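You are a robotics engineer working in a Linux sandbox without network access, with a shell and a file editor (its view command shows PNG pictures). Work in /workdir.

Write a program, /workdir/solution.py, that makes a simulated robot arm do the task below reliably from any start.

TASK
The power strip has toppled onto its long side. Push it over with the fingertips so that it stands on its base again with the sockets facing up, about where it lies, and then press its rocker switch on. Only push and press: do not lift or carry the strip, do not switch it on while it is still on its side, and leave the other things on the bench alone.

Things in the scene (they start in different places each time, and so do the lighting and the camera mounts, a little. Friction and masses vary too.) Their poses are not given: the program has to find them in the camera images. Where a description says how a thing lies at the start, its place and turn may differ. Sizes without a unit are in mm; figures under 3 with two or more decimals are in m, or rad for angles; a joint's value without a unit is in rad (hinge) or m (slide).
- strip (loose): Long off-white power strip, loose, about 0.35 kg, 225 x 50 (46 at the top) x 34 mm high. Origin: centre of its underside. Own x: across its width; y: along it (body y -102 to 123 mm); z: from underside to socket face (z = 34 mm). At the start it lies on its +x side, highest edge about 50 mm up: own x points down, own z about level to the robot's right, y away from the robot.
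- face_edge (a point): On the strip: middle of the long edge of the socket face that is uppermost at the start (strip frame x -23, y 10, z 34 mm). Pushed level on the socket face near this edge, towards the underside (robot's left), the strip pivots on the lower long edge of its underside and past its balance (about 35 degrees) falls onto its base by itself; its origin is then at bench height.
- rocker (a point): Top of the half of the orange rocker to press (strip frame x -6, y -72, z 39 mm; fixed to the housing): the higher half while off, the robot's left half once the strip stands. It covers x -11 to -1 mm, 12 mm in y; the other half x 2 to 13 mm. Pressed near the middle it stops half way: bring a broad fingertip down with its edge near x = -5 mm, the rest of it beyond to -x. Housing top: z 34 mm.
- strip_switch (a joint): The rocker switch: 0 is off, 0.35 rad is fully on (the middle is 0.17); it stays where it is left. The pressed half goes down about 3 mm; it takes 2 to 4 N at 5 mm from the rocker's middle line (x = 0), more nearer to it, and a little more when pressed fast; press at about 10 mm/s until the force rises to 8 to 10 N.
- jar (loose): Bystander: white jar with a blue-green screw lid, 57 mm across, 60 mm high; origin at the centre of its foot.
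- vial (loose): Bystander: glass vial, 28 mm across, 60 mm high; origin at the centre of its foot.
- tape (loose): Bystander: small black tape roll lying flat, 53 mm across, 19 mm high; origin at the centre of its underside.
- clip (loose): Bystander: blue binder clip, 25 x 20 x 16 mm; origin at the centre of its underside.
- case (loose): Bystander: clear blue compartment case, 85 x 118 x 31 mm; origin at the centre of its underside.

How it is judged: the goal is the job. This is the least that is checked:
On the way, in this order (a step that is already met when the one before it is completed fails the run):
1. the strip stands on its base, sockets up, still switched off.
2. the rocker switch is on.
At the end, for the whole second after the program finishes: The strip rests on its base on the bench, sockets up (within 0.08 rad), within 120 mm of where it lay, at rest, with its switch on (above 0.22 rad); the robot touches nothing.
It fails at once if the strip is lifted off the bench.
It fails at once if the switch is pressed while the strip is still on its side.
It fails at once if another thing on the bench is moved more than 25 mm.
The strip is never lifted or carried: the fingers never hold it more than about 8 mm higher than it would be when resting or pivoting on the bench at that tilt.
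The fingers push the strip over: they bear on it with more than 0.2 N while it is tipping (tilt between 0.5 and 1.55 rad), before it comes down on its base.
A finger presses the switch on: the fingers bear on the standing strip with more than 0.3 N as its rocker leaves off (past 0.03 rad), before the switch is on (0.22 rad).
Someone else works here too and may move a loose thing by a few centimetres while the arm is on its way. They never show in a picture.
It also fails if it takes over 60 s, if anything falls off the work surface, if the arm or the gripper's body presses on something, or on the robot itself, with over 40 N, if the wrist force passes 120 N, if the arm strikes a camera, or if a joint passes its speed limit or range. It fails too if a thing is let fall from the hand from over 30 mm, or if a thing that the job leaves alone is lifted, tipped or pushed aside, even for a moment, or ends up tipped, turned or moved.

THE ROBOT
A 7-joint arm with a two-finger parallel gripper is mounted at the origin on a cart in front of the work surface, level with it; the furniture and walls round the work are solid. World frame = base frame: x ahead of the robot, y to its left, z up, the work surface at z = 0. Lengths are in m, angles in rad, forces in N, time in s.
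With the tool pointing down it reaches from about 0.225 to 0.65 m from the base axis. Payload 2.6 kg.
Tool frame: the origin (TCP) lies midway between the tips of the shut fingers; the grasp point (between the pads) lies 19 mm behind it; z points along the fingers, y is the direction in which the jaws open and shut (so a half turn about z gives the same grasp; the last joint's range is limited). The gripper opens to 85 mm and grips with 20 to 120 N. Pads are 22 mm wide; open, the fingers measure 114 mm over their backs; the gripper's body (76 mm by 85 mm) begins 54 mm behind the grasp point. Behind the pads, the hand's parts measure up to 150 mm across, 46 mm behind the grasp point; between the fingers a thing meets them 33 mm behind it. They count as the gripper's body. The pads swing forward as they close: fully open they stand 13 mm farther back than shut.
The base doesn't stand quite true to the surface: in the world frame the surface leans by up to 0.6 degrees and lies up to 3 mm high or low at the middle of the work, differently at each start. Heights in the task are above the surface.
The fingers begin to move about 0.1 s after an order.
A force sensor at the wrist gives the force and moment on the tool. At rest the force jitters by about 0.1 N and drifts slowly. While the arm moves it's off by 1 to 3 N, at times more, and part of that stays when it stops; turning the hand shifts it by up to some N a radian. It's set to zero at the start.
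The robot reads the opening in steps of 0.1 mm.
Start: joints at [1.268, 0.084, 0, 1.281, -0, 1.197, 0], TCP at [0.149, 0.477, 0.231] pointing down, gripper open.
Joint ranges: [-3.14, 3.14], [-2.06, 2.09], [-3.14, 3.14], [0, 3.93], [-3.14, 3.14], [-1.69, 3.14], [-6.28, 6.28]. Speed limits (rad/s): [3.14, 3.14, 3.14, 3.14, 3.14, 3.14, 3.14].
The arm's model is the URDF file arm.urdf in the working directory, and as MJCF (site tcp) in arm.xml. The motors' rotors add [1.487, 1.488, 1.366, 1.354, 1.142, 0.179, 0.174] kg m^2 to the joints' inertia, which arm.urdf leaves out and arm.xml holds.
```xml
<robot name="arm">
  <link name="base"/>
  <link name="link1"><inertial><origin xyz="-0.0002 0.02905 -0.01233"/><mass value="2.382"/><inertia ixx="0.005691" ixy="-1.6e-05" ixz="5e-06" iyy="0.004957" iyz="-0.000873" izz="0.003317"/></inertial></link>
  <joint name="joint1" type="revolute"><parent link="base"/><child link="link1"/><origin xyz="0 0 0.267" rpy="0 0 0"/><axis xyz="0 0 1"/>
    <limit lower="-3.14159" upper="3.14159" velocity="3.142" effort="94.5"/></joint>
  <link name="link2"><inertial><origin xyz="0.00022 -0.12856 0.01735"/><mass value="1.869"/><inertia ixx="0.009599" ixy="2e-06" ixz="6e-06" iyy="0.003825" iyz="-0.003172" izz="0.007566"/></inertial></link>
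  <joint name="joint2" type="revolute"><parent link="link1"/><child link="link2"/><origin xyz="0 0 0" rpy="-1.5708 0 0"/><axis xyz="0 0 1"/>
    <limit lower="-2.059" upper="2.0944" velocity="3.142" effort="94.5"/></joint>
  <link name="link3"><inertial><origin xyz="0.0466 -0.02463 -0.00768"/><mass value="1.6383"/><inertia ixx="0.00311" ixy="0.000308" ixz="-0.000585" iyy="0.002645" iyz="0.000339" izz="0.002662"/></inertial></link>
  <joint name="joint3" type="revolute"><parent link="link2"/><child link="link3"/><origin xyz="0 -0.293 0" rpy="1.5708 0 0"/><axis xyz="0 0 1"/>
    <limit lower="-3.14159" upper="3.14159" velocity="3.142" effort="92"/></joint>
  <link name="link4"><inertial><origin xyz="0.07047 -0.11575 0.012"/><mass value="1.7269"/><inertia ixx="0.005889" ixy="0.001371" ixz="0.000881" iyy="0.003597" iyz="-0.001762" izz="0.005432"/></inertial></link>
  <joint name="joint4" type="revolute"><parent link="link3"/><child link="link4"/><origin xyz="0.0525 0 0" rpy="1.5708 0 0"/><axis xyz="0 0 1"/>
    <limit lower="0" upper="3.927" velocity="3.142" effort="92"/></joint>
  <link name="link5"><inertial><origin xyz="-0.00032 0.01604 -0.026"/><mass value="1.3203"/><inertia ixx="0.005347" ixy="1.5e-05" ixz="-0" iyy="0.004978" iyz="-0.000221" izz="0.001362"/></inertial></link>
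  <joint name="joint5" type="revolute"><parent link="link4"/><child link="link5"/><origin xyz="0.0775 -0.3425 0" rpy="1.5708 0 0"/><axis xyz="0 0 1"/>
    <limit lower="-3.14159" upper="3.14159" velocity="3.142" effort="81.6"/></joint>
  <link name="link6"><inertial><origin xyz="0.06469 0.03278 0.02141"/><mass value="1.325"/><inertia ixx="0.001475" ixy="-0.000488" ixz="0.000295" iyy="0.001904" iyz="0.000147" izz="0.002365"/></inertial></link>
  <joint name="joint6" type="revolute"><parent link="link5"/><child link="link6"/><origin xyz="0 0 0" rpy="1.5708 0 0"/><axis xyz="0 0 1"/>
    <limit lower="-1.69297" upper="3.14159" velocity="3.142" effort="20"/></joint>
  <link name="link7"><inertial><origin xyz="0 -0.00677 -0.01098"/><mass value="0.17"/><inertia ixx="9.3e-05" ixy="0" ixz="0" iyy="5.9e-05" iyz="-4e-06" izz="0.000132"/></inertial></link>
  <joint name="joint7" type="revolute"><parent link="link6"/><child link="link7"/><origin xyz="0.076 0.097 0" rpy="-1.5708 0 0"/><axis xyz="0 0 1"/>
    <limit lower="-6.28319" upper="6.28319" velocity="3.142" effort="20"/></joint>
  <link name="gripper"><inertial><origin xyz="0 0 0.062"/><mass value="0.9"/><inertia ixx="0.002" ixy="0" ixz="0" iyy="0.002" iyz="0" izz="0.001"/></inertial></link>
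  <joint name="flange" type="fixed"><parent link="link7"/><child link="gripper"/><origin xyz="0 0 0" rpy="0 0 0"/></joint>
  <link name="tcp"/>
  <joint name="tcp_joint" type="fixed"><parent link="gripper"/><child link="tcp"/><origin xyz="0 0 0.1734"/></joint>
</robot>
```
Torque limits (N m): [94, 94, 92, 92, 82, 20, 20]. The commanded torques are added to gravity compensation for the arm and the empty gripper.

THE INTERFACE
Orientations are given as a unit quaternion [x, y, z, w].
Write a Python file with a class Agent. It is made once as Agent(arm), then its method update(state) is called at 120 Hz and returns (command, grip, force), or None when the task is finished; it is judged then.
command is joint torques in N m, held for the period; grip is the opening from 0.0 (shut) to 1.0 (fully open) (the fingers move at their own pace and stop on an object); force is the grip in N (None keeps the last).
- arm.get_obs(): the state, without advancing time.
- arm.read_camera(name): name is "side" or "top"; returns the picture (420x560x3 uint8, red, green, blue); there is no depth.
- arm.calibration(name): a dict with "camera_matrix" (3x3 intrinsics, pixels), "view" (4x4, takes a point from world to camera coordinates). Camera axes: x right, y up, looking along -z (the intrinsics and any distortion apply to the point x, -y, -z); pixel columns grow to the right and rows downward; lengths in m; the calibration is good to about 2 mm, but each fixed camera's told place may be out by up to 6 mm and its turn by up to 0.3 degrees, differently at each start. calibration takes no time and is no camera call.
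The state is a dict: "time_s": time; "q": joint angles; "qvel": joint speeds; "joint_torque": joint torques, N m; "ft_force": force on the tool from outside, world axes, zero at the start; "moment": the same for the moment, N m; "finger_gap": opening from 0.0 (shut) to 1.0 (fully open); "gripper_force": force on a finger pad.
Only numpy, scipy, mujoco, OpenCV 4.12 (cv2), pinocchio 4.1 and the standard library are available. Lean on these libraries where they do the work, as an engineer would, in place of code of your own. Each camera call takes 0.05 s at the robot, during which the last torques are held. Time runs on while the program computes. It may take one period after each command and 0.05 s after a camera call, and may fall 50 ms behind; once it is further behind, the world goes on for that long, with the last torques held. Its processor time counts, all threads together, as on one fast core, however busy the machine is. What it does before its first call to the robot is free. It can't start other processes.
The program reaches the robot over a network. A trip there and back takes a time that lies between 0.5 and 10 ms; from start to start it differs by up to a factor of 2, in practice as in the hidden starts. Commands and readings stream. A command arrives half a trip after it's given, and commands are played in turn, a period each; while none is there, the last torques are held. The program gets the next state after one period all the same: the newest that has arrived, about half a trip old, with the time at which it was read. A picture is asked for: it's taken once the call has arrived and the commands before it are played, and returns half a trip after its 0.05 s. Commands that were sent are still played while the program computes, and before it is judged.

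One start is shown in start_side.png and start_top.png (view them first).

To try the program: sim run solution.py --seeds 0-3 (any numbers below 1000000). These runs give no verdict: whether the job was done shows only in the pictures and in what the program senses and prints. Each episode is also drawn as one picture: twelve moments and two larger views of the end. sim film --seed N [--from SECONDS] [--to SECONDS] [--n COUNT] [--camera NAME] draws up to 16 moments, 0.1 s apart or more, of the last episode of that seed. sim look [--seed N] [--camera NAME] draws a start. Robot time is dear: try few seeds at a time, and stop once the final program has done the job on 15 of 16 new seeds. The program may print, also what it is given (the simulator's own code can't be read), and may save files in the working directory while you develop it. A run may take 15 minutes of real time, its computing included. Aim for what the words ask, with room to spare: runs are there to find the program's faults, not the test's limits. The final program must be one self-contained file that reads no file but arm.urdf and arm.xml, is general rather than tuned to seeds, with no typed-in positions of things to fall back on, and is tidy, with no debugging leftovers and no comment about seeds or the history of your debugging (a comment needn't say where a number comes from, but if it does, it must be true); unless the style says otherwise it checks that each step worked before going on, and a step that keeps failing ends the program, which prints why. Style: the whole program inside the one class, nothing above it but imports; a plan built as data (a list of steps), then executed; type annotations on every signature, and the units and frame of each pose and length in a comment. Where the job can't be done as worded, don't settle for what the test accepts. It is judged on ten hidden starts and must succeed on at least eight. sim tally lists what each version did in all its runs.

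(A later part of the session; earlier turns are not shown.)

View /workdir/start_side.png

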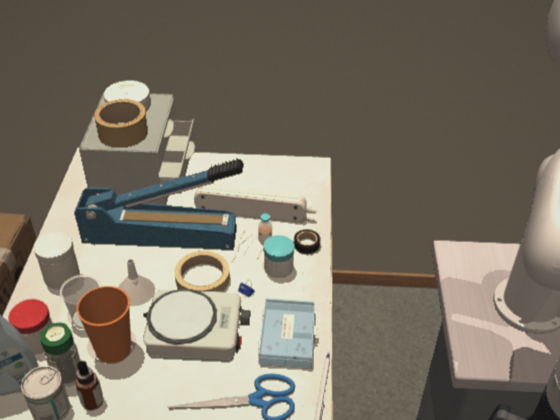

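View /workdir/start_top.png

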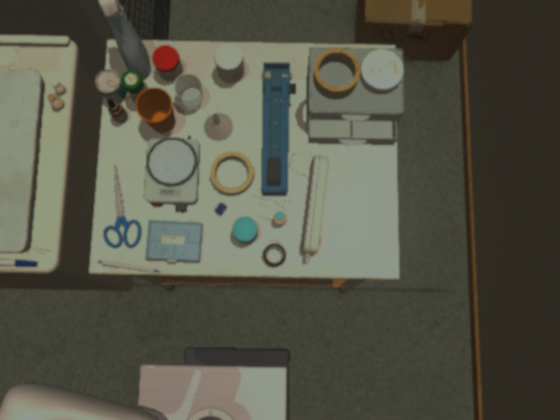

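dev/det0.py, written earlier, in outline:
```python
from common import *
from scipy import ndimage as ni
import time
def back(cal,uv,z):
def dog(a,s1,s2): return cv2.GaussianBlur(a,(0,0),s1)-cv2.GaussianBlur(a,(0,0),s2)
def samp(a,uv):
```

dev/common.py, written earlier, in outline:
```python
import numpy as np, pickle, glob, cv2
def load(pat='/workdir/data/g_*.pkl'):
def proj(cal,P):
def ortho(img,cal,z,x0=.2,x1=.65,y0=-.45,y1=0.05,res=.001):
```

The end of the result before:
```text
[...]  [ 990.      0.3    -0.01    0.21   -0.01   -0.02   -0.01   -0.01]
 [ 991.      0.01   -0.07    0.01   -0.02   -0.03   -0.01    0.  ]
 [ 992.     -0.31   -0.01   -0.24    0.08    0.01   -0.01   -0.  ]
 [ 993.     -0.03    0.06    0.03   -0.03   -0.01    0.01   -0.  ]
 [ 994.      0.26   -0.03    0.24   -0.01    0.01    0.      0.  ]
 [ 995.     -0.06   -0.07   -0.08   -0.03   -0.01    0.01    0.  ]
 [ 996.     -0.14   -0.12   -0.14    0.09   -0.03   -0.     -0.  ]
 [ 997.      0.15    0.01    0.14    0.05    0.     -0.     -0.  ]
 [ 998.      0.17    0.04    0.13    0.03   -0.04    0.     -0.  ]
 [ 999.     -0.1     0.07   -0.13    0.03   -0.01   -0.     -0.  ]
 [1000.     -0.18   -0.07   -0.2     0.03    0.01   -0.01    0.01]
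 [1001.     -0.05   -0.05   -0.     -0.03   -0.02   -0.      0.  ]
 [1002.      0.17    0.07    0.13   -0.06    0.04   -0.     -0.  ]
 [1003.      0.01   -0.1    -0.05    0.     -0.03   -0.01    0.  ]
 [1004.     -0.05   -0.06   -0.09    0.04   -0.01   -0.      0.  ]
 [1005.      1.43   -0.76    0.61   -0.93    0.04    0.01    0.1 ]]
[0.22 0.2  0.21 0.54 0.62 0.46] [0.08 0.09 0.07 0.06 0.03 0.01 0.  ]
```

```bash
cd /workdir/dev; cat > t2.py <<'E'
from det0 import *
D=load();PP=pickle.load(open('/tmp/pp.pkl','rb'))
d=D[1]
cv2.imwrite('/tmp/b.png',np.hstack([cv2.resize(d['side'][0][150:270,160:280],None,fx=7,fy=7,interpolation=cv2.INTER_CUBIC),cv2.resize(d['top'][0][100:220,240:360],None,fx=7,fy=7,interpolation=cv2.INTER_CUBIC)])[...,::-1])
T=[]
for d,(org,y) in zip(D,PP):
    a=np.array([np.cos(y),np.sin(y),0]);n=np.array([np.sin(y),-np.cos(y),0])
    s=np.arange(.17,-.15,-.002);t=np.arange(-.18,.06,.002)
    Q=org+s[:,None,None]*a+t[None,:,None]*n+[0,0,.02]
    im=np.mean(d['top'],0).astype(np.float32)
    v=cv2.remap(im,proj(d['cal']['top'],Q).astype(np.float32),None,cv2.INTER_LINEAR)
    f=v.reshape(-1,3); g=f.sum(1); b=np.median(f[g>np.percentile(g,60)],0)
    r=v/b
    dark=r.mean(2); blue=np.log(np.maximum(r[...,1],r[...,2])/r[...,0])
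    o=np.clip(r*170,0,255).astype(np.uint8)
    o[dark<.48]=(255,255,0); o[dark<.42]=(255,128,0); o[dark<.36]=(255,0,0); o[blue>.15]=(0,255,0); o[blue>.25]=(0,0,255)
    T.append(cv2.resize(o[:160,:120],None,fx=2,fy=2,interpolation=cv2.INTER_NEAREST))
cv2.imwrite('/tmp/a.png',np.vstack([np.hstack(T[i:i+8]) for i in (0,8,16)])[...,::-1])
E
python t2.py
```

View /tmp/a.png

View /tmp/b.png

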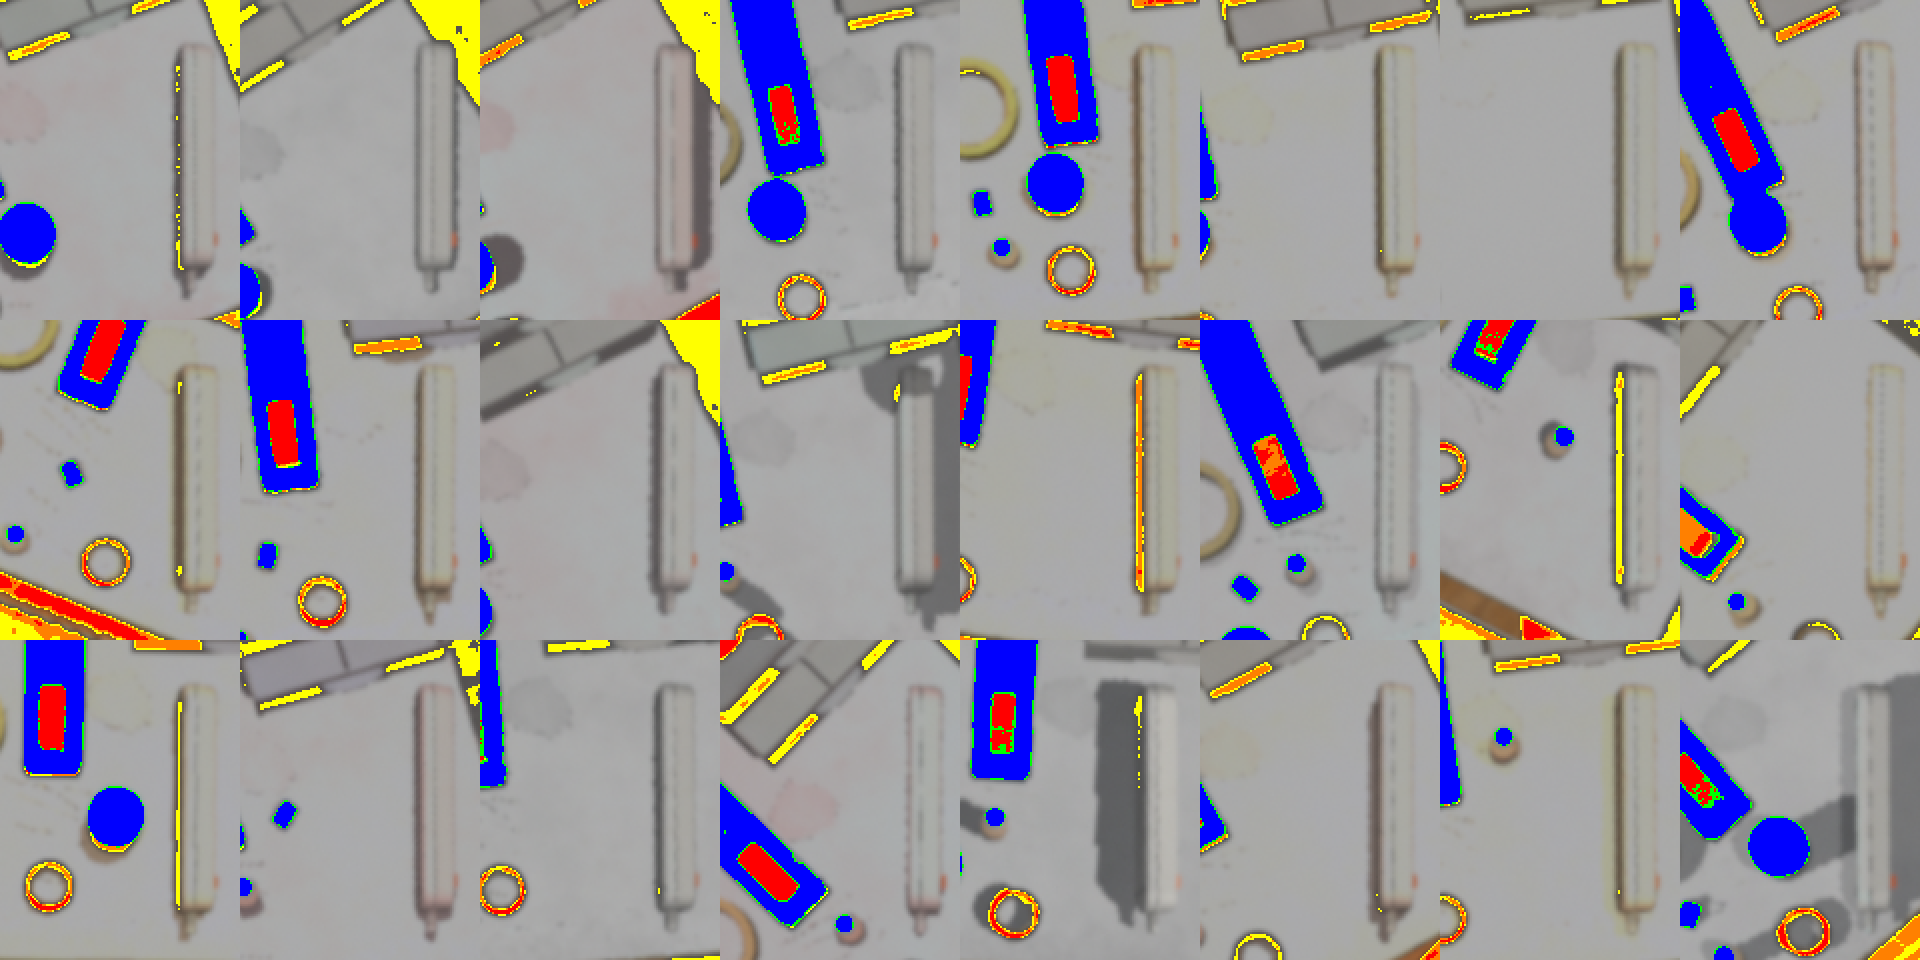

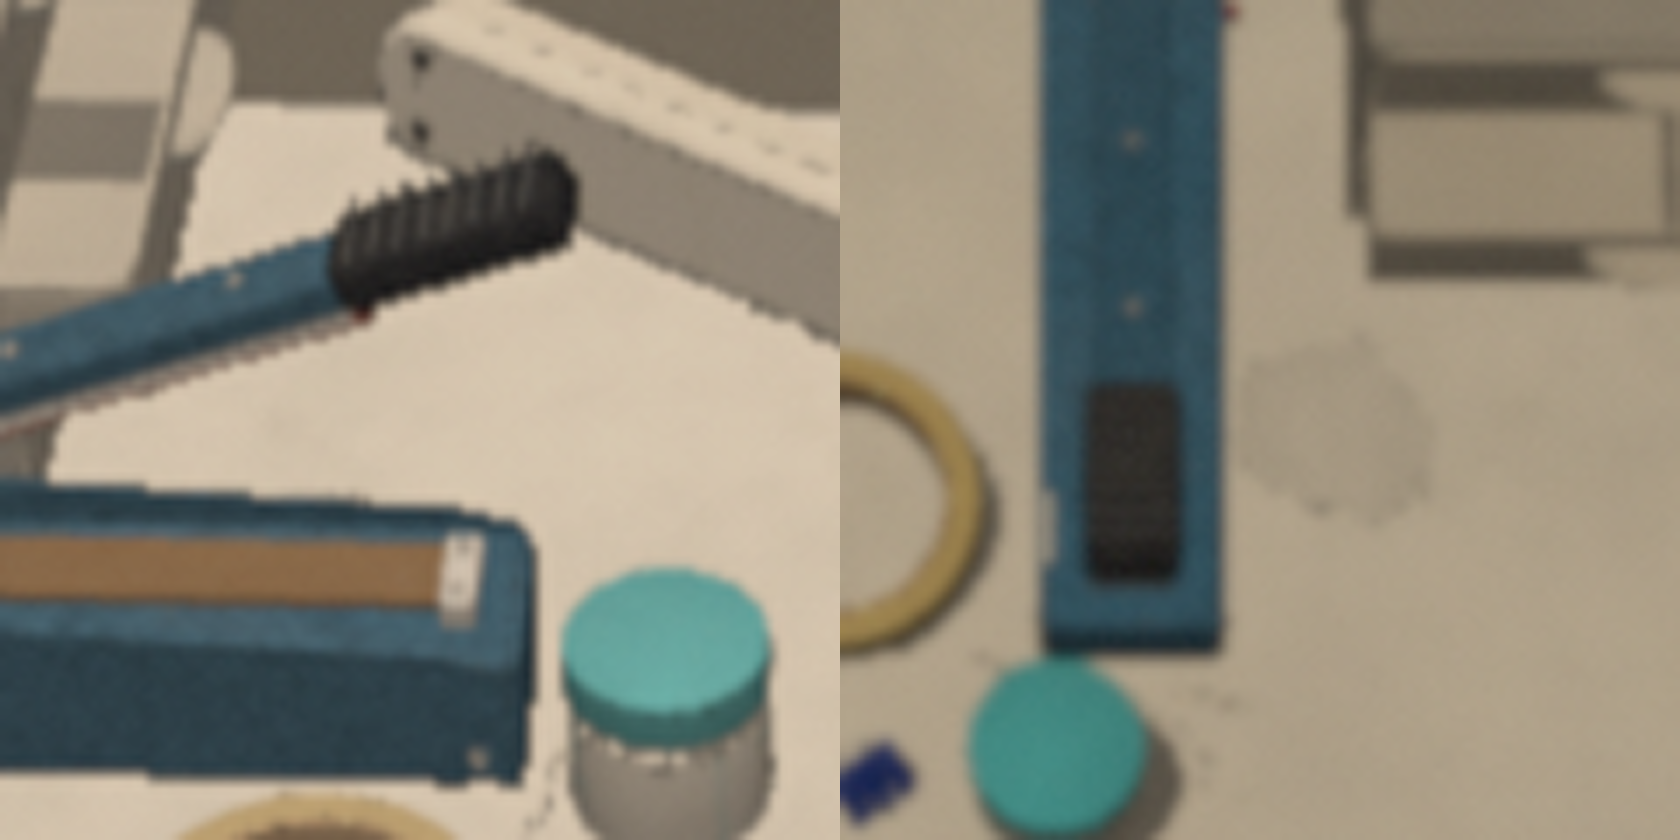

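```bash
cd /workdir/dev; python - <<'E'
from det0 import *
d=load()[1]
def tri(s,t):
    P=[d['cal'][n]['camera_matrix']@np.diag([1,-1,-1])@d['cal'][n]['view'][:3] for n in('side','top')]
    X=cv2.triangulatePoints(P[0],P[1],np.array(s)[:,None]/7+[[160],[150]],(np.array(t)-[840,0])[:,None]/7+[[240],[100]]); return (X[:3]/X[3]).ravel().round(3)
print('handle tip',tri([560.,170],[1133.,570]),'base top corner',tri([525.,670],[1045.,630]),'jar',tri([665.,640],[1057.,745]))
E
cd /workdir; cat > solution.py <<'E'
"""Push a toppled power strip back onto its base, then press its rocker switch on."""
from collections import deque
from typing import Any, Callable, Iterator, NamedTuple, Optional

import cv2
import mujoco
import numpy as np
from scipy.optimize import minimize
from scipy.spatial import cKDTree
from scipy.spatial.transform import Rotation


class Agent:
    """Finds the strip in the pictures, measures it by touch, and works through a plan.

    Units are m, rad, N and s throughout. Frames:
      world   the robot's base: x ahead, y left, z up.
      strip   the strip's own: x across it, y along it, z from underside to socket face.
      ground  level, on the bench under the strip: x to the strip's right, y along it, z up.
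              Its origin is at strip y = 0, under the lower edge of the underside while the
              strip lies, and under the middle of the underside once it stands.
      tool    origin between the shut fingertips, z along the fingers, y across the jaws.
    A "pose" is the ground frame in the world: [x m, y m, heading of its y axis rad].
    """

    class StepFailed(Exception):
        """A step did not do its work; the message says why."""

    class Step(NamedTuple):
        name: str
        action: Callable[[], Iterator[None]]  # yields once per control period
        retry_from: str  # the step to go back to if this one fails
        needed: Callable[[], bool] = lambda: True

    # Control. The gains are per unit of inertia, low enough not to excite the arm's 30 Hz mode.
    PERIOD = 1 / 120  # s
    KP, KD, KI = 150.0, 20.0, 450.0  # 1/s^2, 1/s, 1/s^3
    SPEED_FILTER = 0.6  # share of a new speed error let through each period
    JOINT_SPEED = 1.9  # rad/s, peak in free moves
    MAX_TRIES = 3  # of any one step
    TIME_LIMIT = 56.0  # s, leaves time to withdraw

    # The strip; m in the strip frame.
    HALF_BASE, HALF_TOP, HEIGHT = 0.025, 0.023, 0.034
    NEAR_END, FAR_END, MIDDLE = -0.102, 0.123, 0.010  # y
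    SEAM = 0.012  # z of the dark line round the housing
    ROCKER = np.array([0.0, -0.072, 0.037])  # middle of the orange rocker
    TAPER = float(np.arctan2(HALF_BASE - HALF_TOP, HEIGHT))  # rad, slope of the long sides

    # The hand; m in the tool frame.
    HALF_PAD = 0.011  # x of a pad's edges
    HALF_OPEN = 0.0425  # y of a pad's inner face when open
    OPEN_SETBACK = 0.013  # z by which open fingertips stand behind shut ones
    LEAN = 0.15  # rad to the strip's right: one known edge of the fingertips touches first

    # Heights and distances; m in the ground frame.
    TRAVEL_HEIGHT = 0.16
    HOVER_HEIGHT = 0.085
    PUSH_HEIGHT = 0.038  # on the socket face, below its rounded upper edge
    STAND_OFF = 0.018  # from a face seen but not yet felt; covers the camera's error
    ROOM_NEEDED, ROOM_MADE = 0.058, 0.066  # free bench to the left of the lying strip
    PRESS_X = -0.007  # where the fingertips' lower edge comes down on the rocker
    PRESS_FORCE = 9.0  # N

    def __init__(self, arm: Any) -> None:
        cv2.setNumThreads(1)
        self.model = mujoco.MjModel.from_xml_path("arm.xml")
        self.data = mujoco.MjData(self.model)
        self.arm = arm
        self.cameras = {name: self._camera_matrix(name) for name in ("top", "side")}

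        self.state = arm.get_obs()
        self.q_goal = self.state["q"].copy()  # rad, where the steps want the joints next
        self.q_ref, self.v_ref = self.q_goal.copy(), np.zeros(7)  # rad, rad/s
        self.speed_error, self.integral = np.zeros(7), np.zeros(7)  # rad/s, rad/s^2
        self.forces: deque[np.ndarray] = deque(maxlen=24)  # N, world, latest wrist readings
        self.push_force = np.zeros(3)  # N, world, fed forward while pressing
        self.coasting = False  # gravity compensation only, safe to hold during a picture
        self.grip = 0.0

        self.pose = np.zeros(3)  # of the strip as last seen
        self.standing = False
        self.bench = np.empty((0, 2), np.float32)  # m, world x y, outline of the bench
        self.bench_z = 0.0  # m, world, height of the bench under the strip
        self.room = np.inf  # m, free bench to the left of the lying strip
        self.felt_x = 0.0  # m, ground x, where the strip was felt less where it was seen
        self.runner = self._execute(self._plan())

    # ------------------------------------------------------------------ plan

    def _plan(self) -> list[Step]:
        def lying() -> bool:
            return not self.standing

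        def cramped() -> bool:
            return lying() and self.room < self.ROOM_NEEDED

        return [
            self.Step("survey", self._survey, "survey"),
            self.Step("locate", self._locate, "locate"),
            self.Step("feel height", self._feel_height, "locate", lying),
            self.Step("locate again", self._locate, "locate again"),
            self.Step("feel for sliding", self._feel_face, "locate again", cramped),
            self.Step("make room", self._make_room, "locate again", cramped),
            self.Step("feel for tipping", self._feel_face, "locate again", lying),
            self.Step("tip over", self._tip_over, "locate again", lying),
            self.Step("feel side", self._feel_side, "locate again"),
            self.Step("press rocker", self._press_rocker, "locate again"),
        ]

    def _execute(self, plan: list[Step]) -> Iterator[None]:
        names = [step.name for step in plan]
        failures = dict.fromkeys(names, 0)
        index = 0
        while index < len(plan):
            step = plan[index]
            try:
                if step.needed():
                    for _ in step.action():
                        yield
                        if self.state["time_s"] > self.TIME_LIMIT:
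                            raise self.StepFailed("out of time")
                index += 1
            except self.StepFailed as reason:
                print(f"{self.state['time_s']:.1f} s: '{step.name}' failed: {reason}")
                self.push_force, self.coasting = np.zeros(3), False
                failures[step.name] += 1
                if failures[step.name] >= self.MAX_TRIES or self.state["time_s"] > self.TIME_LIMIT:
                    print(f"Giving up at '{step.name}': {reason}")
                    break
                index = names.index(step.retry_from)
        else:
            print("Done: the strip stands on its base and its switch is on.")
        yield from self._rise(self.TRAVEL_HEIGHT)
        yield from self._wait(0.3)
        self.coasting = True
        yield

    # ----------------------------------------------------------------- steps

    def _survey(self) -> Iterator[None]:
        """From the start, with the arm out of the picture, find the strip and the bench."""
        picture = yield from self._take_picture("top")
        yield from self._find_strip(picture)
        self.bench = self._find_bench(picture)

    def _locate(self) -> Iterator[None]:
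        """Swing the arm out of the top camera's way and find the strip and its neighbours."""
        yield from self._rise(self.HOVER_HEIGHT + 0.02)
        self.grip = 0.0
        azimuth = np.arctan2(self.pose[1], self.pose[0]) - 0.45  # rad, world
        aside = np.array([0.45 * np.cos(azimuth), 0.45 * np.sin(azimuth), self.TRAVEL_HEIGHT])
        yield from self._swing(aside, self._hand(self.LEAN))
        picture = yield from self._take_picture("top")
        yield from self._find_strip(picture)
        if not self.standing:
            self.room = self._find_room(picture)
        print(f"{self.state['time_s']:.1f} s: strip {'stands' if self.standing else 'lies'}"
              f" at {self.pose.round(3)}")

    def _feel_height(self) -> Iterator[None]:
        """Touch the lying strip from above to learn the height of the bench."""
        x, top = 0.019, self.HALF_BASE + self.HALF_TOP  # m, ground: middle of the upper side
        yield from self._hover(x, self.MIDDLE, self.HALF_PAD)
        yield from self._slide(self._tcp_for([x, self.MIDDLE, top + 0.012], self.HALF_PAD), 0.06)
        yield from self._touch(np.array([0.0, 0.0, -1.0]), 0.024)
        self.bench_z += self._fingertip(self.HALF_PAD)[2] - top

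    def _feel_face(self) -> Iterator[None]:
        """Bring the fingertips onto the socket face of the lying strip, near its upper edge."""
        face_x = self.HEIGHT + self.PUSH_HEIGHT * np.tan(self.TAPER)  # m, ground
        yield from self._feel_from_right(face_x, self.MIDDLE, self.PUSH_HEIGHT)

    def _make_room(self) -> Iterator[None]:
        """Slide the lying strip to its right, so that it will fall clear of its neighbours.

        The open jaws go down astride it and only the left pad bears, low on the underside.
        """
        shift = self.ROOM_MADE - self.room  # m, ground x
        middle = self._to_world([shift + self.HEIGHT / 2, self.MIDDLE, 0.0])
        if self.room < 0.028:
            raise self.StepFailed("a neighbour is too close to get a finger in between")
        if cv2.pointPolygonTest(self.bench, (middle[0], middle[1]), True) < 0.025:
            raise self.StepFailed("making room would bring the strip too near the bench's edge")

        def pad_at(x: float, z: float) -> np.ndarray:
            """The TCP (m, world) for the left pad's tip at x, z (m, ground)."""
            return self._to_world([self.felt_x + x + self.HALF_OPEN, self.MIDDLE, z - self.OPEN_SETBACK])

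        gap, height = 0.006, 0.027  # m, ground
        yield from self._back_off()
        self.grip = 1.0
        hand = self._hand(0.0) @ Rotation.from_euler("z", -np.pi / 2).as_matrix()
        yield from self._swing(pad_at(-gap, self.HOVER_HEIGHT + self.OPEN_SETBACK), hand)
        if self.state["finger_gap"] < 0.97:
            raise self.StepFailed("the jaws did not open")
        yield from self._slide(pad_at(-gap, height), 0.05)
        yield from self._slide(pad_at(shift + height * np.tan(self.TAPER), height), 0.025, 8.0)
        yield from self._wait(0.2)
        yield from self._slide(pad_at(shift - gap, height), 0.04, 8.0)
        yield from self._locate()
        if not self.standing and self.room < self.ROOM_NEEDED:
            raise self.StepFailed(f"there is still only {1000 * self.room:.0f} mm of room")

    def _tip_over(self) -> Iterator[None]:
        """Carry the point of contact round the strip's lower edge until it is past its balance."""
        x, y, z = self._fingertip(-self.HALF_PAD)
        radius, start = np.hypot(x - self.felt_x, z), np.arctan2(z, x - self.felt_x)  # m, rad

        def arc(share: float) -> np.ndarray:
            """TCP, m, world. The arc widens a little, so that friction never holds the face down."""
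            angle, reach = start + 0.9 * share, radius + 0.002 * share
            tip = [self.felt_x + reach * np.cos(angle), y, reach * np.sin(angle)]
            return self._tcp_for(tip, -self.HALF_PAD)

        yield from self._follow(arc, self._ramp(0.9 * radius, 0.03), 8.0)
        yield from self._wait(0.3)
        yield from self._locate()
        if not self.standing:
            raise self.StepFailed("the strip still lies on its side")

    def _feel_side(self) -> Iterator[None]:
        """Touch the standing strip's right side, abreast of the rocker."""
        height = 0.020  # m, ground
        side_x = self.HALF_BASE - height * np.tan(self.TAPER)  # m, ground
        yield from self._feel_from_right(side_x, self.ROCKER[1], height)

    def _press_rocker(self) -> Iterator[None]:
        """Press the rocker's left half, then feel that it has stayed down."""
        x, y = self.felt_x + self.PRESS_X, self.ROCKER[1]  # m, ground
        down = np.array([0.0, 0.0, -1.0])
        above = self._tcp_for([x, y, 0.046], self.HALF_PAD)
        yield from self._back_off(0.050)
        yield from self._slide(above, 0.08)
        yield from self._touch(down, 0.014)
        before = self._fingertip(self.HALF_PAD)[2]
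        yield from self._bear_down()
        yield from self._slide(self._tcp_for([x, y, before + 0.003], self.HALF_PAD), 0.03, np.inf)
        yield from self._touch(down, 0.014)
        after = self._fingertip(self.HALF_PAD)[2]
        print(f"rocker felt {1000 * before:.1f} mm high before, {1000 * after:.1f} mm after")

    # ---------------------------------------------------------------- motion

    def _feel_from_right(self, x: float, y: float, z: float) -> Iterator[None]:
        """Go down beside a face seen at x, y, z (m, ground) and close in until it is felt."""
        yield from self._hover(x + self.STAND_OFF, y, -self.HALF_PAD)
        yield from self._slide(self._tcp_for([x + self.STAND_OFF, y, z], -self.HALF_PAD), 0.06)
        yield from self._touch(-self._ground_axes()[:, 0], 2 * self.STAND_OFF)
        self.felt_x = self._fingertip(-self.HALF_PAD)[0] - x

    def _hover(self, x: float, y: float, edge: float) -> Iterator[None]:
        """Bring a fingertip edge (m, tool x) over x, y (m, ground)."""
        yield from self._swing(self._tcp_for([x, y, self.HOVER_HEIGHT], edge), self._hand(self.LEAN))

    def _back_off(self, height: float = HOVER_HEIGHT) -> Iterator[None]:
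        """Leave a face touched from the right and rise to a height (m, ground)."""
        clear = self._kinematics(self.q_goal)[0] + 0.005 * self._ground_axes()[:, 0]
        yield from self._slide(clear, 0.05, np.inf)
        yield from self._rise(height)

    def _rise(self, height: float) -> Iterator[None]:
        """Go straight up until the TCP is at least at a height (m, ground)."""
        x, y, z = self._kinematics(self.q_goal)[0]
        if z < self.bench_z + height:
            yield from self._slide(np.array([x, y, self.bench_z + height]), 0.15, np.inf)

    def _swing(self, tcp: np.ndarray, hand: np.ndarray) -> Iterator[None]:
        """Move freely, joint by joint, to a TCP (m, world) and hand rotation (tool to world)."""
        start, here = self.q_goal, self._kinematics(self.q_goal)[0]
        goal = start.copy()
        turn = np.arctan2(tcp[1], tcp[0]) - start[0]  # rad
        goal[0] += turn
        goal = self._solve(tcp, hand, goal, 30)
        duration = max(0.5 + 1.5 * np.linalg.norm(tcp - here),
                       1.875 * np.abs(goal - start).max() / self.JOINT_SPEED)  # s
        for u in np.linspace(0.0, 1.0, int(duration / self.PERIOD))[1:]:
            self.q_goal = start + (goal - start) * u**3 * (10 - 15 * u + 6 * u**2)
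            yield

    def _slide(self, tcp: np.ndarray, speed: float, max_force: float = 4.0) -> Iterator[None]:
        """Move straight to a TCP (m, world) at a speed (m/s), failing above max_force (N)."""
        start = self._kinematics(self.q_goal)[0]
        shares = self._ramp(np.linalg.norm(tcp - start), speed)
        yield from self._follow(lambda share: start + share * (tcp - start), shares, max_force)

    def _follow(self, path: Callable[[float], np.ndarray], shares: np.ndarray,
                max_force: float) -> Iterator[None]:
        """Take the TCP along a path (m, world) without turning the hand."""
        hand = self._kinematics(self.q_goal)[1]
        tare = self._force(24)
        for share in shares:
            self.q_goal = self._solve(path(share), hand, self.q_goal, 2)
            yield
            if np.linalg.norm(self._force(6) - tare) > max_force:
                raise self.StepFailed("the hand met something in its way")

    def _touch(self, direction: np.ndarray, distance: float) -> Iterator[None]:
        """Creep along a direction (world) for up to a distance (m) and stop at the first touch.

        A light touch shows as the TCP falling behind its goal before it shows in the force.
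        """
        yield from self._wait(0.2)
        start = self._kinematics(self.q_goal)[0]
        for _ in self._slide(start + distance * direction, 0.012, 6.0):
            yield
            lag = (self._kinematics(self.q_ref)[0] - self._kinematics(self.state["q"])[0]) @ direction
            if lag > 0.0007:
                return
        raise self.StepFailed("felt nothing where the strip was seen")

    def _bear_down(self) -> Iterator[None]:
        """Build up the pressing force while following the rocker down, then let it off."""
        start, hand, _ = self._kinematics(self.q_goal)
        tare = self._force(24)
        for t in np.arange(0.0, 2.0, self.PERIOD):
            self.q_goal = self._solve(start - [0.0, 0.0, min(0.003, 0.005 * t)], hand, self.q_goal, 2)
            self.push_force = np.array([0.0, 0.0, -8.0 * t])
            yield
            if (self._force(6) - tare)[2] > self.PRESS_FORCE - 1.0:
                break
        else:
            raise self.StepFailed("the pressing force did not build up")
        yield from self._wait(0.2)
        for force in np.linspace(self.push_force, np.zeros(3), 30):
            self.push_force = force
            yield

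    def _wait(self, duration: float) -> Iterator[None]:
        for _ in range(round(duration / self.PERIOD)):
            yield

    def _ramp(self, length: float, speed: float) -> np.ndarray:
        """Share of a path of some length (m) covered after each period, at a top speed (m/s)."""
        cruise = np.ones(max(1, round(length / speed / self.PERIOD)))
        speeds = np.convolve(cruise, np.hanning(round((0.2 + speed) / self.PERIOD)))
        return np.cumsum(speeds) / speeds.sum()

    def _force(self, count: int) -> np.ndarray:
        """Wrist force (N, world), the mean of the latest readings."""
        return np.mean(list(self.forces)[-count:], axis=0)

    # -------------------------------------------------------------- geometry

    def _ground_axes(self) -> np.ndarray:
        """Rotation from ground to world."""
        return Rotation.from_euler("z", self.pose[2] - np.pi / 2).as_matrix()

    def _to_world(self, points: Any) -> np.ndarray:
        """Points (m) from ground to world."""
        return np.asarray(points) @ self._ground_axes().T + [*self.pose[:2], self.bench_z]

    def _to_ground(self, points: np.ndarray) -> np.ndarray:
        """Points (m) from world to ground."""
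        return (points - [*self.pose[:2], self.bench_z]) @ self._ground_axes()

    def _hand(self, lean: float) -> np.ndarray:
        """Rotation from tool to world: fingers down, jaws along the strip, leaning (rad) right."""
        return self._ground_axes() @ Rotation.from_euler("xy", [np.pi, lean]).as_matrix()

    def _tcp_for(self, point: Any, edge: float) -> np.ndarray:
        """The TCP (m, world) that puts a fingertip edge (m, tool x) at a point (m, ground)."""
        return self._to_world(point) - edge * self._hand(self.LEAN)[:, 0]

    def _fingertip(self, edge: float) -> np.ndarray:
        """Where a fingertip edge (m, tool x) is now (m, ground)."""
        tcp, hand, _ = self._kinematics(self.state["q"])
        return self._to_ground(tcp + edge * hand[:, 0])

    def _kinematics(self, q: np.ndarray) -> tuple[np.ndarray, np.ndarray, np.ndarray]:
        """TCP (m, world), rotation from tool to world and Jacobian at joint angles q (rad)."""
        self.data.qpos[:] = q
        mujoco.mj_kinematics(self.model, self.data)
        mujoco.mj_comPos(self.model, self.data)
        site, jacobian = self.data.site("tcp"), np.zeros((6, 7))
        mujoco.mj_jacSite(self.model, self.data, jacobian[:3], jacobian[3:], site.id)
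        return site.xpos.copy(), site.xmat.reshape(3, 3).copy(), jacobian

    def _solve(self, tcp: np.ndarray, hand: np.ndarray, q: np.ndarray, rounds: int) -> np.ndarray:
        """Joint angles (rad) near q for a TCP (m, world) and hand rotation; joint 3 stays put."""
        free, q = [0, 1, 3, 4, 5, 6], q.copy()
        for _ in range(rounds):
            position, rotation, jacobian = self._kinematics(q)
            error = np.r_[tcp - position, Rotation.from_matrix(hand @ rotation.T).as_rotvec()]
            step = np.linalg.lstsq(jacobian[:, free], error, rcond=1e-3)[0]
            q[free] += step / max(1.0, np.abs(step).max() / 0.3)
        low, high = self.model.jnt_range[free].T
        if np.linalg.norm(error) > 0.001 or np.any(q[free] < low + 0.05) or np.any(q[free] > high - 0.05):
            raise self.StepFailed(f"the arm cannot reach {tcp.round(3)}")
        return q

    # ---------------------------------------------------------------- vision

    def _camera_matrix(self, name: str) -> np.ndarray:
        """3x4 projection from world (m) to pixels."""
        calibration = self.arm.calibration(name)
        return calibration["camera_matrix"] @ np.diag([1.0, -1.0, -1.0]) @ calibration["view"][:3]

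    def _project(self, camera: str, points: np.ndarray) -> np.ndarray:
        """Pixels (column, row) of points (m, world)."""
        pixels = cv2.perspectiveTransform(points.reshape(1, -1, 3), self.cameras[camera])
        return pixels.reshape(*points.shape[:-1], 2)

    def _back_project(self, camera: str, pixels: np.ndarray, z: float) -> np.ndarray:
        """Points (m, world) at a height z (m, ground) seen at pixels (column, row)."""
        matrix, z = self.cameras[camera], z + self.bench_z
        homography = np.c_[matrix[:, :2], z * matrix[:, 2] + matrix[:, 3]]
        points = np.c_[pixels, np.ones(len(pixels))] @ np.linalg.inv(homography).T
        return np.c_[points[:, :2] / points[:, 2:], np.full(len(pixels), z)]

    def _take_picture(self, camera: str) -> Iterator[None]:
        """Settle, then return a picture as floats."""
        yield from self._wait(0.25)
        self.coasting = True
        yield
        picture = self.arm.read_camera(camera).astype(np.float32)
        self.coasting = False
        yield from self._wait(0.1)
        return picture

    def _on_ground(self, points: np.ndarray, standing: bool) -> np.ndarray:
        """Points (m) from the strip frame to the ground frame."""
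        if standing:
            return points
        roll = Rotation.from_euler("y", np.pi / 2 + self.TAPER)
        return roll.apply(points - [self.HALF_BASE, 0.0, 0.0])

    def _outline(self, standing: bool) -> tuple[np.ndarray, np.ndarray]:
        """Pairs of points (m, ground) on the strip's upper surface, the first brighter than the
        second, as an array [2, n, 3]; and a weight for each pair."""
        if standing:
            left, right, z = -self.HALF_TOP + 0.001, self.HALF_TOP - 0.001, self.HEIGHT
        else:
            left, right, z = 0.004, 0.036, self.HALF_BASE + self.HALF_TOP
        along = np.linspace(self.NEAR_END + 0.016, self.FAR_END - 0.016, 24)
        across = np.linspace(left + 0.008, right - 0.008, 4)
        lines = [((left + 0.004, along), (left - 0.001, along), 1.0),
                 ((right - 0.004, along), (right + 0.001, along), 1.0),
                 ((across, self.NEAR_END + 0.009), (across, self.NEAR_END + 0.001), 0.5),
                 ((across, self.FAR_END - 0.009), (across, self.FAR_END - 0.002), 0.5)]
        if not standing:
            seam = self.SEAM + 0.003
            lines += [((seam + side, along), (seam, along), 0.5) for side in (-0.004, 0.004)]
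        pairs, weights = [], []
        for bright, dark, weight in lines:
            pairs.append([np.stack(np.broadcast_arrays(*point, z), axis=-1) for point in (bright, dark)])
            weights += [weight / len(pairs[-1][0])] * len(pairs[-1][0])
        return np.concatenate(pairs, axis=1), np.array(weights) / sum(weights)

    def _sample(self, image: np.ndarray, points: np.ndarray, poses: np.ndarray) -> np.ndarray:
        """Values [pose, point] of a top picture at points (m, ground), for each of many poses."""
        x, y, z = points.reshape(-1, 3).T.astype(np.float32)
        poses = poses.astype(np.float32)
        cos, sin = np.cos(poses[:, 2:]), np.sin(poses[:, 2:])
        world = np.stack(np.broadcast_arrays(poses[:, :1] + x * sin + y * cos,
                                             poses[:, 1:2] - x * cos + y * sin,
                                             z + np.float32(self.bench_z)), axis=-1)
        return cv2.remap(image, self._project("top", world), None, cv2.INTER_LINEAR)

    def _redness(self, picture: np.ndarray) -> np.ndarray:
        """How much redder each pixel is than its surroundings."""
        red = np.log(picture[..., 0] + 8) - np.log(picture[..., 1] + 8)
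        return cv2.GaussianBlur(red, (0, 0), 1.0) - cv2.GaussianBlur(red, (0, 0), 4.0)

    def _find_strip(self, picture: np.ndarray) -> Iterator[None]:
        """Try the strip's outline, lying and standing, round every orange spot within reach."""
        redness = self._redness(picture)
        shade = np.log(picture[..., 2] + 8)  # the strip's edges show best in blue
        pixels = np.argwhere((redness == cv2.dilate(redness, np.ones((7, 7)))) & (redness > 0.025))
        spots = self._back_project("top", pixels[:, ::-1], self.ROCKER[2])
        bright = cv2.blur(picture[..., 0], (5, 5))[tuple(pixels.T)] > 0.55 * np.percentile(picture[..., 0], 90)
        spots = spots[bright & (np.hypot(spots[:, 0], spots[:, 1]) < 0.68) & (spots[:, 0] > 0.2)]
        fits = []
        for standing in (False, True):
            fits.append((yield from self._fit_outline(shade, redness, spots, standing)))
        self.fits = fits
        score, pose, standing = max(fits, key=lambda fit: fit[0])
        if score < 0.45:
            raise self.StepFailed("the strip is not to be seen")
        self.pose, self.standing = pose, standing

    def _fit_outline(self, shade: np.ndarray, redness: np.ndarray, spots: np.ndarray,
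                     standing: bool) -> Iterator[None]:
        """Return the best (score, pose, standing) with the rocker at one of the spots (m, world)."""
        pairs, weights = self._outline(standing)
        rocker = self._on_ground(self.ROCKER, standing)

        def score(poses: np.ndarray) -> np.ndarray:
            bright, dark = np.split(self._sample(shade, pairs, poses), 2, axis=1)
            orange = self._sample(redness, rocker, poses)[:, 0]
            return np.tanh((bright - dark) / 0.05) @ weights * 0.75 + np.tanh(orange / 0.1) * 0.25

        heading, slip = (grid.ravel() for grid in np.meshgrid(np.arange(-1.4, 1.4, 0.02), [-0.002, 0.0, 0.002]))
        x, y = rocker[0] + slip, rocker[1]
        around = np.c_[-x * np.sin(heading) - y * np.cos(heading), x * np.cos(heading) - y * np.sin(heading), heading]
        best = (-1.0, np.zeros(3))
        for spot in spots:
            poses = around + [*spot[:2], 0.0]
            scores = score(poses)
            if scores.max() > best[0]:
                best = (scores.max(), poses[scores.argmax()])
            yield
        simplex = best[1] + np.r_[np.zeros((1, 3)), np.diag([0.002, 0.002, 0.015])]
        fit = minimize(lambda pose: -score(pose[None])[0], best[1], method="Nelder-Mead",
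                       options={"initial_simplex": simplex, "maxfev": 80})
        yield
        return -fit.fun, fit.x, standing

    def _bench_colour(self, picture: np.ndarray) -> np.ndarray:
        """Red, green and blue of the lit bench round the strip."""
        column, row = self._project("top", self._to_world([0.0, 0.0, 0.0])).astype(int)
        near = picture[max(row - 60, 0):row + 60, max(column - 60, 0):column + 60].reshape(-1, 3)
        return np.median(near[near.sum(axis=1) > np.percentile(near.sum(axis=1), 60)], axis=0)

    def _find_bench(self, picture: np.ndarray) -> np.ndarray:
        """Outline (m, world x y) of the bright surface that the strip lies on."""
        bright = ((picture / self._bench_colour(picture)).mean(axis=2) > 0.7).astype(np.uint8)
        hulls = [cv2.convexHull(contour)[:, 0] for contour in
                 cv2.findContours(bright, cv2.RETR_EXTERNAL, cv2.CHAIN_APPROX_SIMPLE)[0]]
        pixel = tuple(self._project("top", self._to_world([0.0, 0.0, 0.0])))
        hull = max(hulls, key=lambda hull: cv2.pointPolygonTest(hull, pixel, True))
        return self._back_project("top", hull, 0.0)[:, :2].astype(np.float32)

    def _find_room(self, picture: np.ndarray) -> float:
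        """Free bench (m, ground x) to the left of the lying strip.

        Its neighbours are blue or green, or show as thin dark lines; shadows are neither.
        """
        red, green, blue = np.moveaxis((picture + 1) / self._bench_colour(picture), 2, 0)
        grey = (red + green + blue) / 3
        coloured = np.maximum(green, blue) > 1.25 * red
        lids = cv2.dilate((coloured & (green > blue * 0.9) & (green > 0.45)).astype(np.uint8), np.ones((3, 3))) > 0
        thin = (grey < 0.7 * cv2.morphologyEx(grey, cv2.MORPH_CLOSE, np.ones((7, 7)))) & (grey < 0.56)
        room = np.inf
        # Mask, height (m, ground) at which it is seen, and how much wider (m) the thing may be.
        for mask, height, wider in ((lids, 0.06, 0.003), (coloured & ~lids, 0.02, 0.0), (thin, 0.02, 0.0)):
            x, y, _ = self._to_ground(self._back_project("top", np.argwhere(mask)[:, ::-1], height)).T
            inside = (x < -0.018) & (y > self.NEAR_END - 0.006) & (y < self.FAR_END + 0.006)
            if mask is thin:
                inside |= False
            room = min(room, np.min(-x[inside], initial=np.inf) - wider)
        return room

    # --------------------------------------------------------------- control

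    def update(self, state: dict[str, Any]) -> Optional[tuple[np.ndarray, float, float]]:
        self.state = state
        self.forces.append(state["ft_force"])
        try:
            next(self.runner)
        except StopIteration:
            return None
        return self._torques(), self.grip, 20.0

    def _torques(self) -> np.ndarray:
        """Computed-torque control (N m) towards the goal set by the running step."""
        speed = (self.q_goal - self.q_ref) / self.PERIOD
        acceleration = np.clip((speed - self.v_ref) / self.PERIOD, -8.0, 8.0)
        error = self.q_ref - self.state["q"]
        self.speed_error += self.SPEED_FILTER * (self.v_ref - self.state["qvel"] - self.speed_error)
        self.q_ref, self.v_ref = self.q_goal.copy(), speed
        if self.coasting:
            return np.zeros(7)
        if not self.push_force.any():
            self.integral += self.KI * error * self.PERIOD
        jacobian = self._kinematics(self.state["q"])[2]
        inertia = np.zeros((7, 7))
        mujoco.mj_forward(self.model, self.data)
        mujoco.mj_fullM(self.model, self.data, inertia)
        wanted = acceleration + self.KP * error + self.KD * self.speed_error + self.integral
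        return inertia @ wanted + jacobian[:3].T @ self.push_force
E
cat > dev/off.py <<'E'
import sys,os,time; sys.path.insert(0,'/workdir'); os.chdir('/workdir')
from common import *
from solution import Agent
class Arm:
    def __init__(s,cal): s.cal=cal
    def calibration(s,n): return s.cal[n]
    def get_obs(s): return {'q':np.array([1.268,.084,0,1.281,0,1.197,0]),'time_s':0}
def run(g):
    n=0;mx=0
    while True:
        t=time.process_time()
        try: next(g)
        except StopIteration as e: return e.value,n,mx
        n+=1;mx=max(mx,time.process_time()-t)
if __name__=='__main__':
  np.set_printoptions(precision=3,suppress=True,linewidth=200)
  PP=pickle.load(open('/tmp/pp.pkl','rb'))
  for i,d in enumerate(load()):
    a=Agent(Arm(d['cal'])); im=d['top'][0].astype(np.float32)
    _,n,mx=run(a._find_strip(im)); t=time.process_time(); a.bench=a._find_bench(im); r=a._find_room(im)
    print(i,n,'%.3f %.3f'%(mx,time.process_time()-t),np.array([f[0] for f in a.fits]),a.standing,a.pose,a._to_ground(PP[i][0])[:2],round(a.pose[2]-PP[i][1],3),'room %.3f'%r,'edge %.3f'%cv2.pointPolygonTest(a.bench,tuple(a.pose[:2]),True))
E
cd dev; python off.py
```

```text
handle tip [ 0.515 -0.127  0.188] base top corner [ 0.53  -0.099  0.042] jar [ 0.492 -0.103  0.05 ]
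0 172 0.010 0.012 [0.483 0.618] True [ 0.674 -0.082  0.019] [ 0.232 -0.191] 0.386 room 0.032 edge 0.232
1 138 0.006 0.012 [0.951 0.584] False [ 0.5   -0.323 -0.582] [0.003 0.   ] -0.006 room 0.132 edge 0.092
2 196 0.006 0.012 [0.869 0.631] False [ 0.487 -0.323 -0.522] [ 0.003 -0.004] 0.001 room 0.134 edge 0.089
3 146 0.006 0.012 [0.512 0.613] True [ 0.693 -0.179 -0.236] [ 0.093 -0.168] -0.027 room 0.018 edge 0.221
4 290 0.006 0.012 [0.63  0.635] True [ 0.405 -0.151 -0.066] [0.034 0.089] 0.074 room 0.018 edge 0.061
5 250 0.006 0.011 [0.537 0.593] True [0.466 0.247 0.127] [ 0.564 -0.025] 0.354 room 0.156 edge 0.040
6 318 0.006 0.011 [0.556 0.566] True [ 0.351  0.019 -1.367] [-0.066  0.379] -1.245 room 0.017 edge 0.005
7 274 0.006 0.012 [0.838 0.566] False [ 0.507 -0.22  -0.423] [0.004 0.003] 0.013 room 0.063 edge 0.159
8 310 0.007 0.012 [0.516 0.594] True [ 0.645 -0.026  1.253] [-0.083 -0.266] 0.869 room 0.018 edge 0.266
9 264 0.006 0.012 [0.565 0.573] True [ 0.636 -0.09   0.02 ] [ 0.158 -0.12 ] 0.143 room 0.023 edge 0.281
10 188 0.006 0.012 [0.65  0.544] False [ 0.516 -0.326 -0.486] [ 0.004 -0.002] -0.015 room 0.119 edge 0.088
11 158 0.006 0.012 [0.839 0.637] False [ 0.517 -0.311 -0.24 ] [ 0.004 -0.004] 0.005 room 0.070 edge 0.106
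12 268 0.006 0.012 [0.553 0.557] True [ 0.52   0.194 -0.016] [ 0.512 -0.002] -0.156 room 0.018 edge 0.096
13 188 0.006 0.011 [0.788 0.534] False [ 0.527 -0.203 -0.408] [0.004 0.003] -0.006 room 0.045 edge 0.177
14 208 0.006 0.012 [0.474 0.624] True [ 0.635 -0.158 -0.13 ] [ 0.158 -0.12 ] -0.601 room 0.018 edge 0.255
15 302 0.006 0.012 [0.669 0.531] False [ 0.463 -0.262 -0.897] [-0.007  0.003] -0.007 room 0.110 edge 0.119
16 244 0.006 0.012 [0.484 0.589] True [ 0.633 -0.162 -0.014] [ 0.098 -0.138] -0.032 room 0.018 edge 0.264
17 254 0.007 0.013 [0.529 0.553] True [ 0.677 -0.089  0.012] [ 0.237 -0.171] 0.309 room 0.040 edge 0.230
18 210 0.006 0.012 [0.505 0.589] True [ 0.641 -0.159 -0.12 ] [ 0.157 -0.133] -0.032 room 0.018 edge 0.254
19 306 0.006 0.013 [0.546 0.577] True [ 0.69  -0.15   0.002] [ 0.101 -0.154] 0.805 room 0.018 edge 0.226
20 176 0.006 0.013 [0.748 0.642] False [ 0.498 -0.271  0.06 ] [0.002 0.004] 0.008 room 0.102 edge 0.152
21 242 0.006 0.012 [0.608 0.547] False [ 0.484 -0.286 -0.498] [0.005 0.004] 0.008 room 0.137 edge 0.124
22 296 0.006 0.012 [0.525 0.583] True [0.469 0.245 0.123] [ 0.557 -0.039] 0.263 room 0.156 edge 0.040
23 146 0.006 0.012 [0.882 0.601] False [ 0.457 -0.228 -0.714] [0.004 0.004] 0.002 room 0.030 edge 0.111
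```

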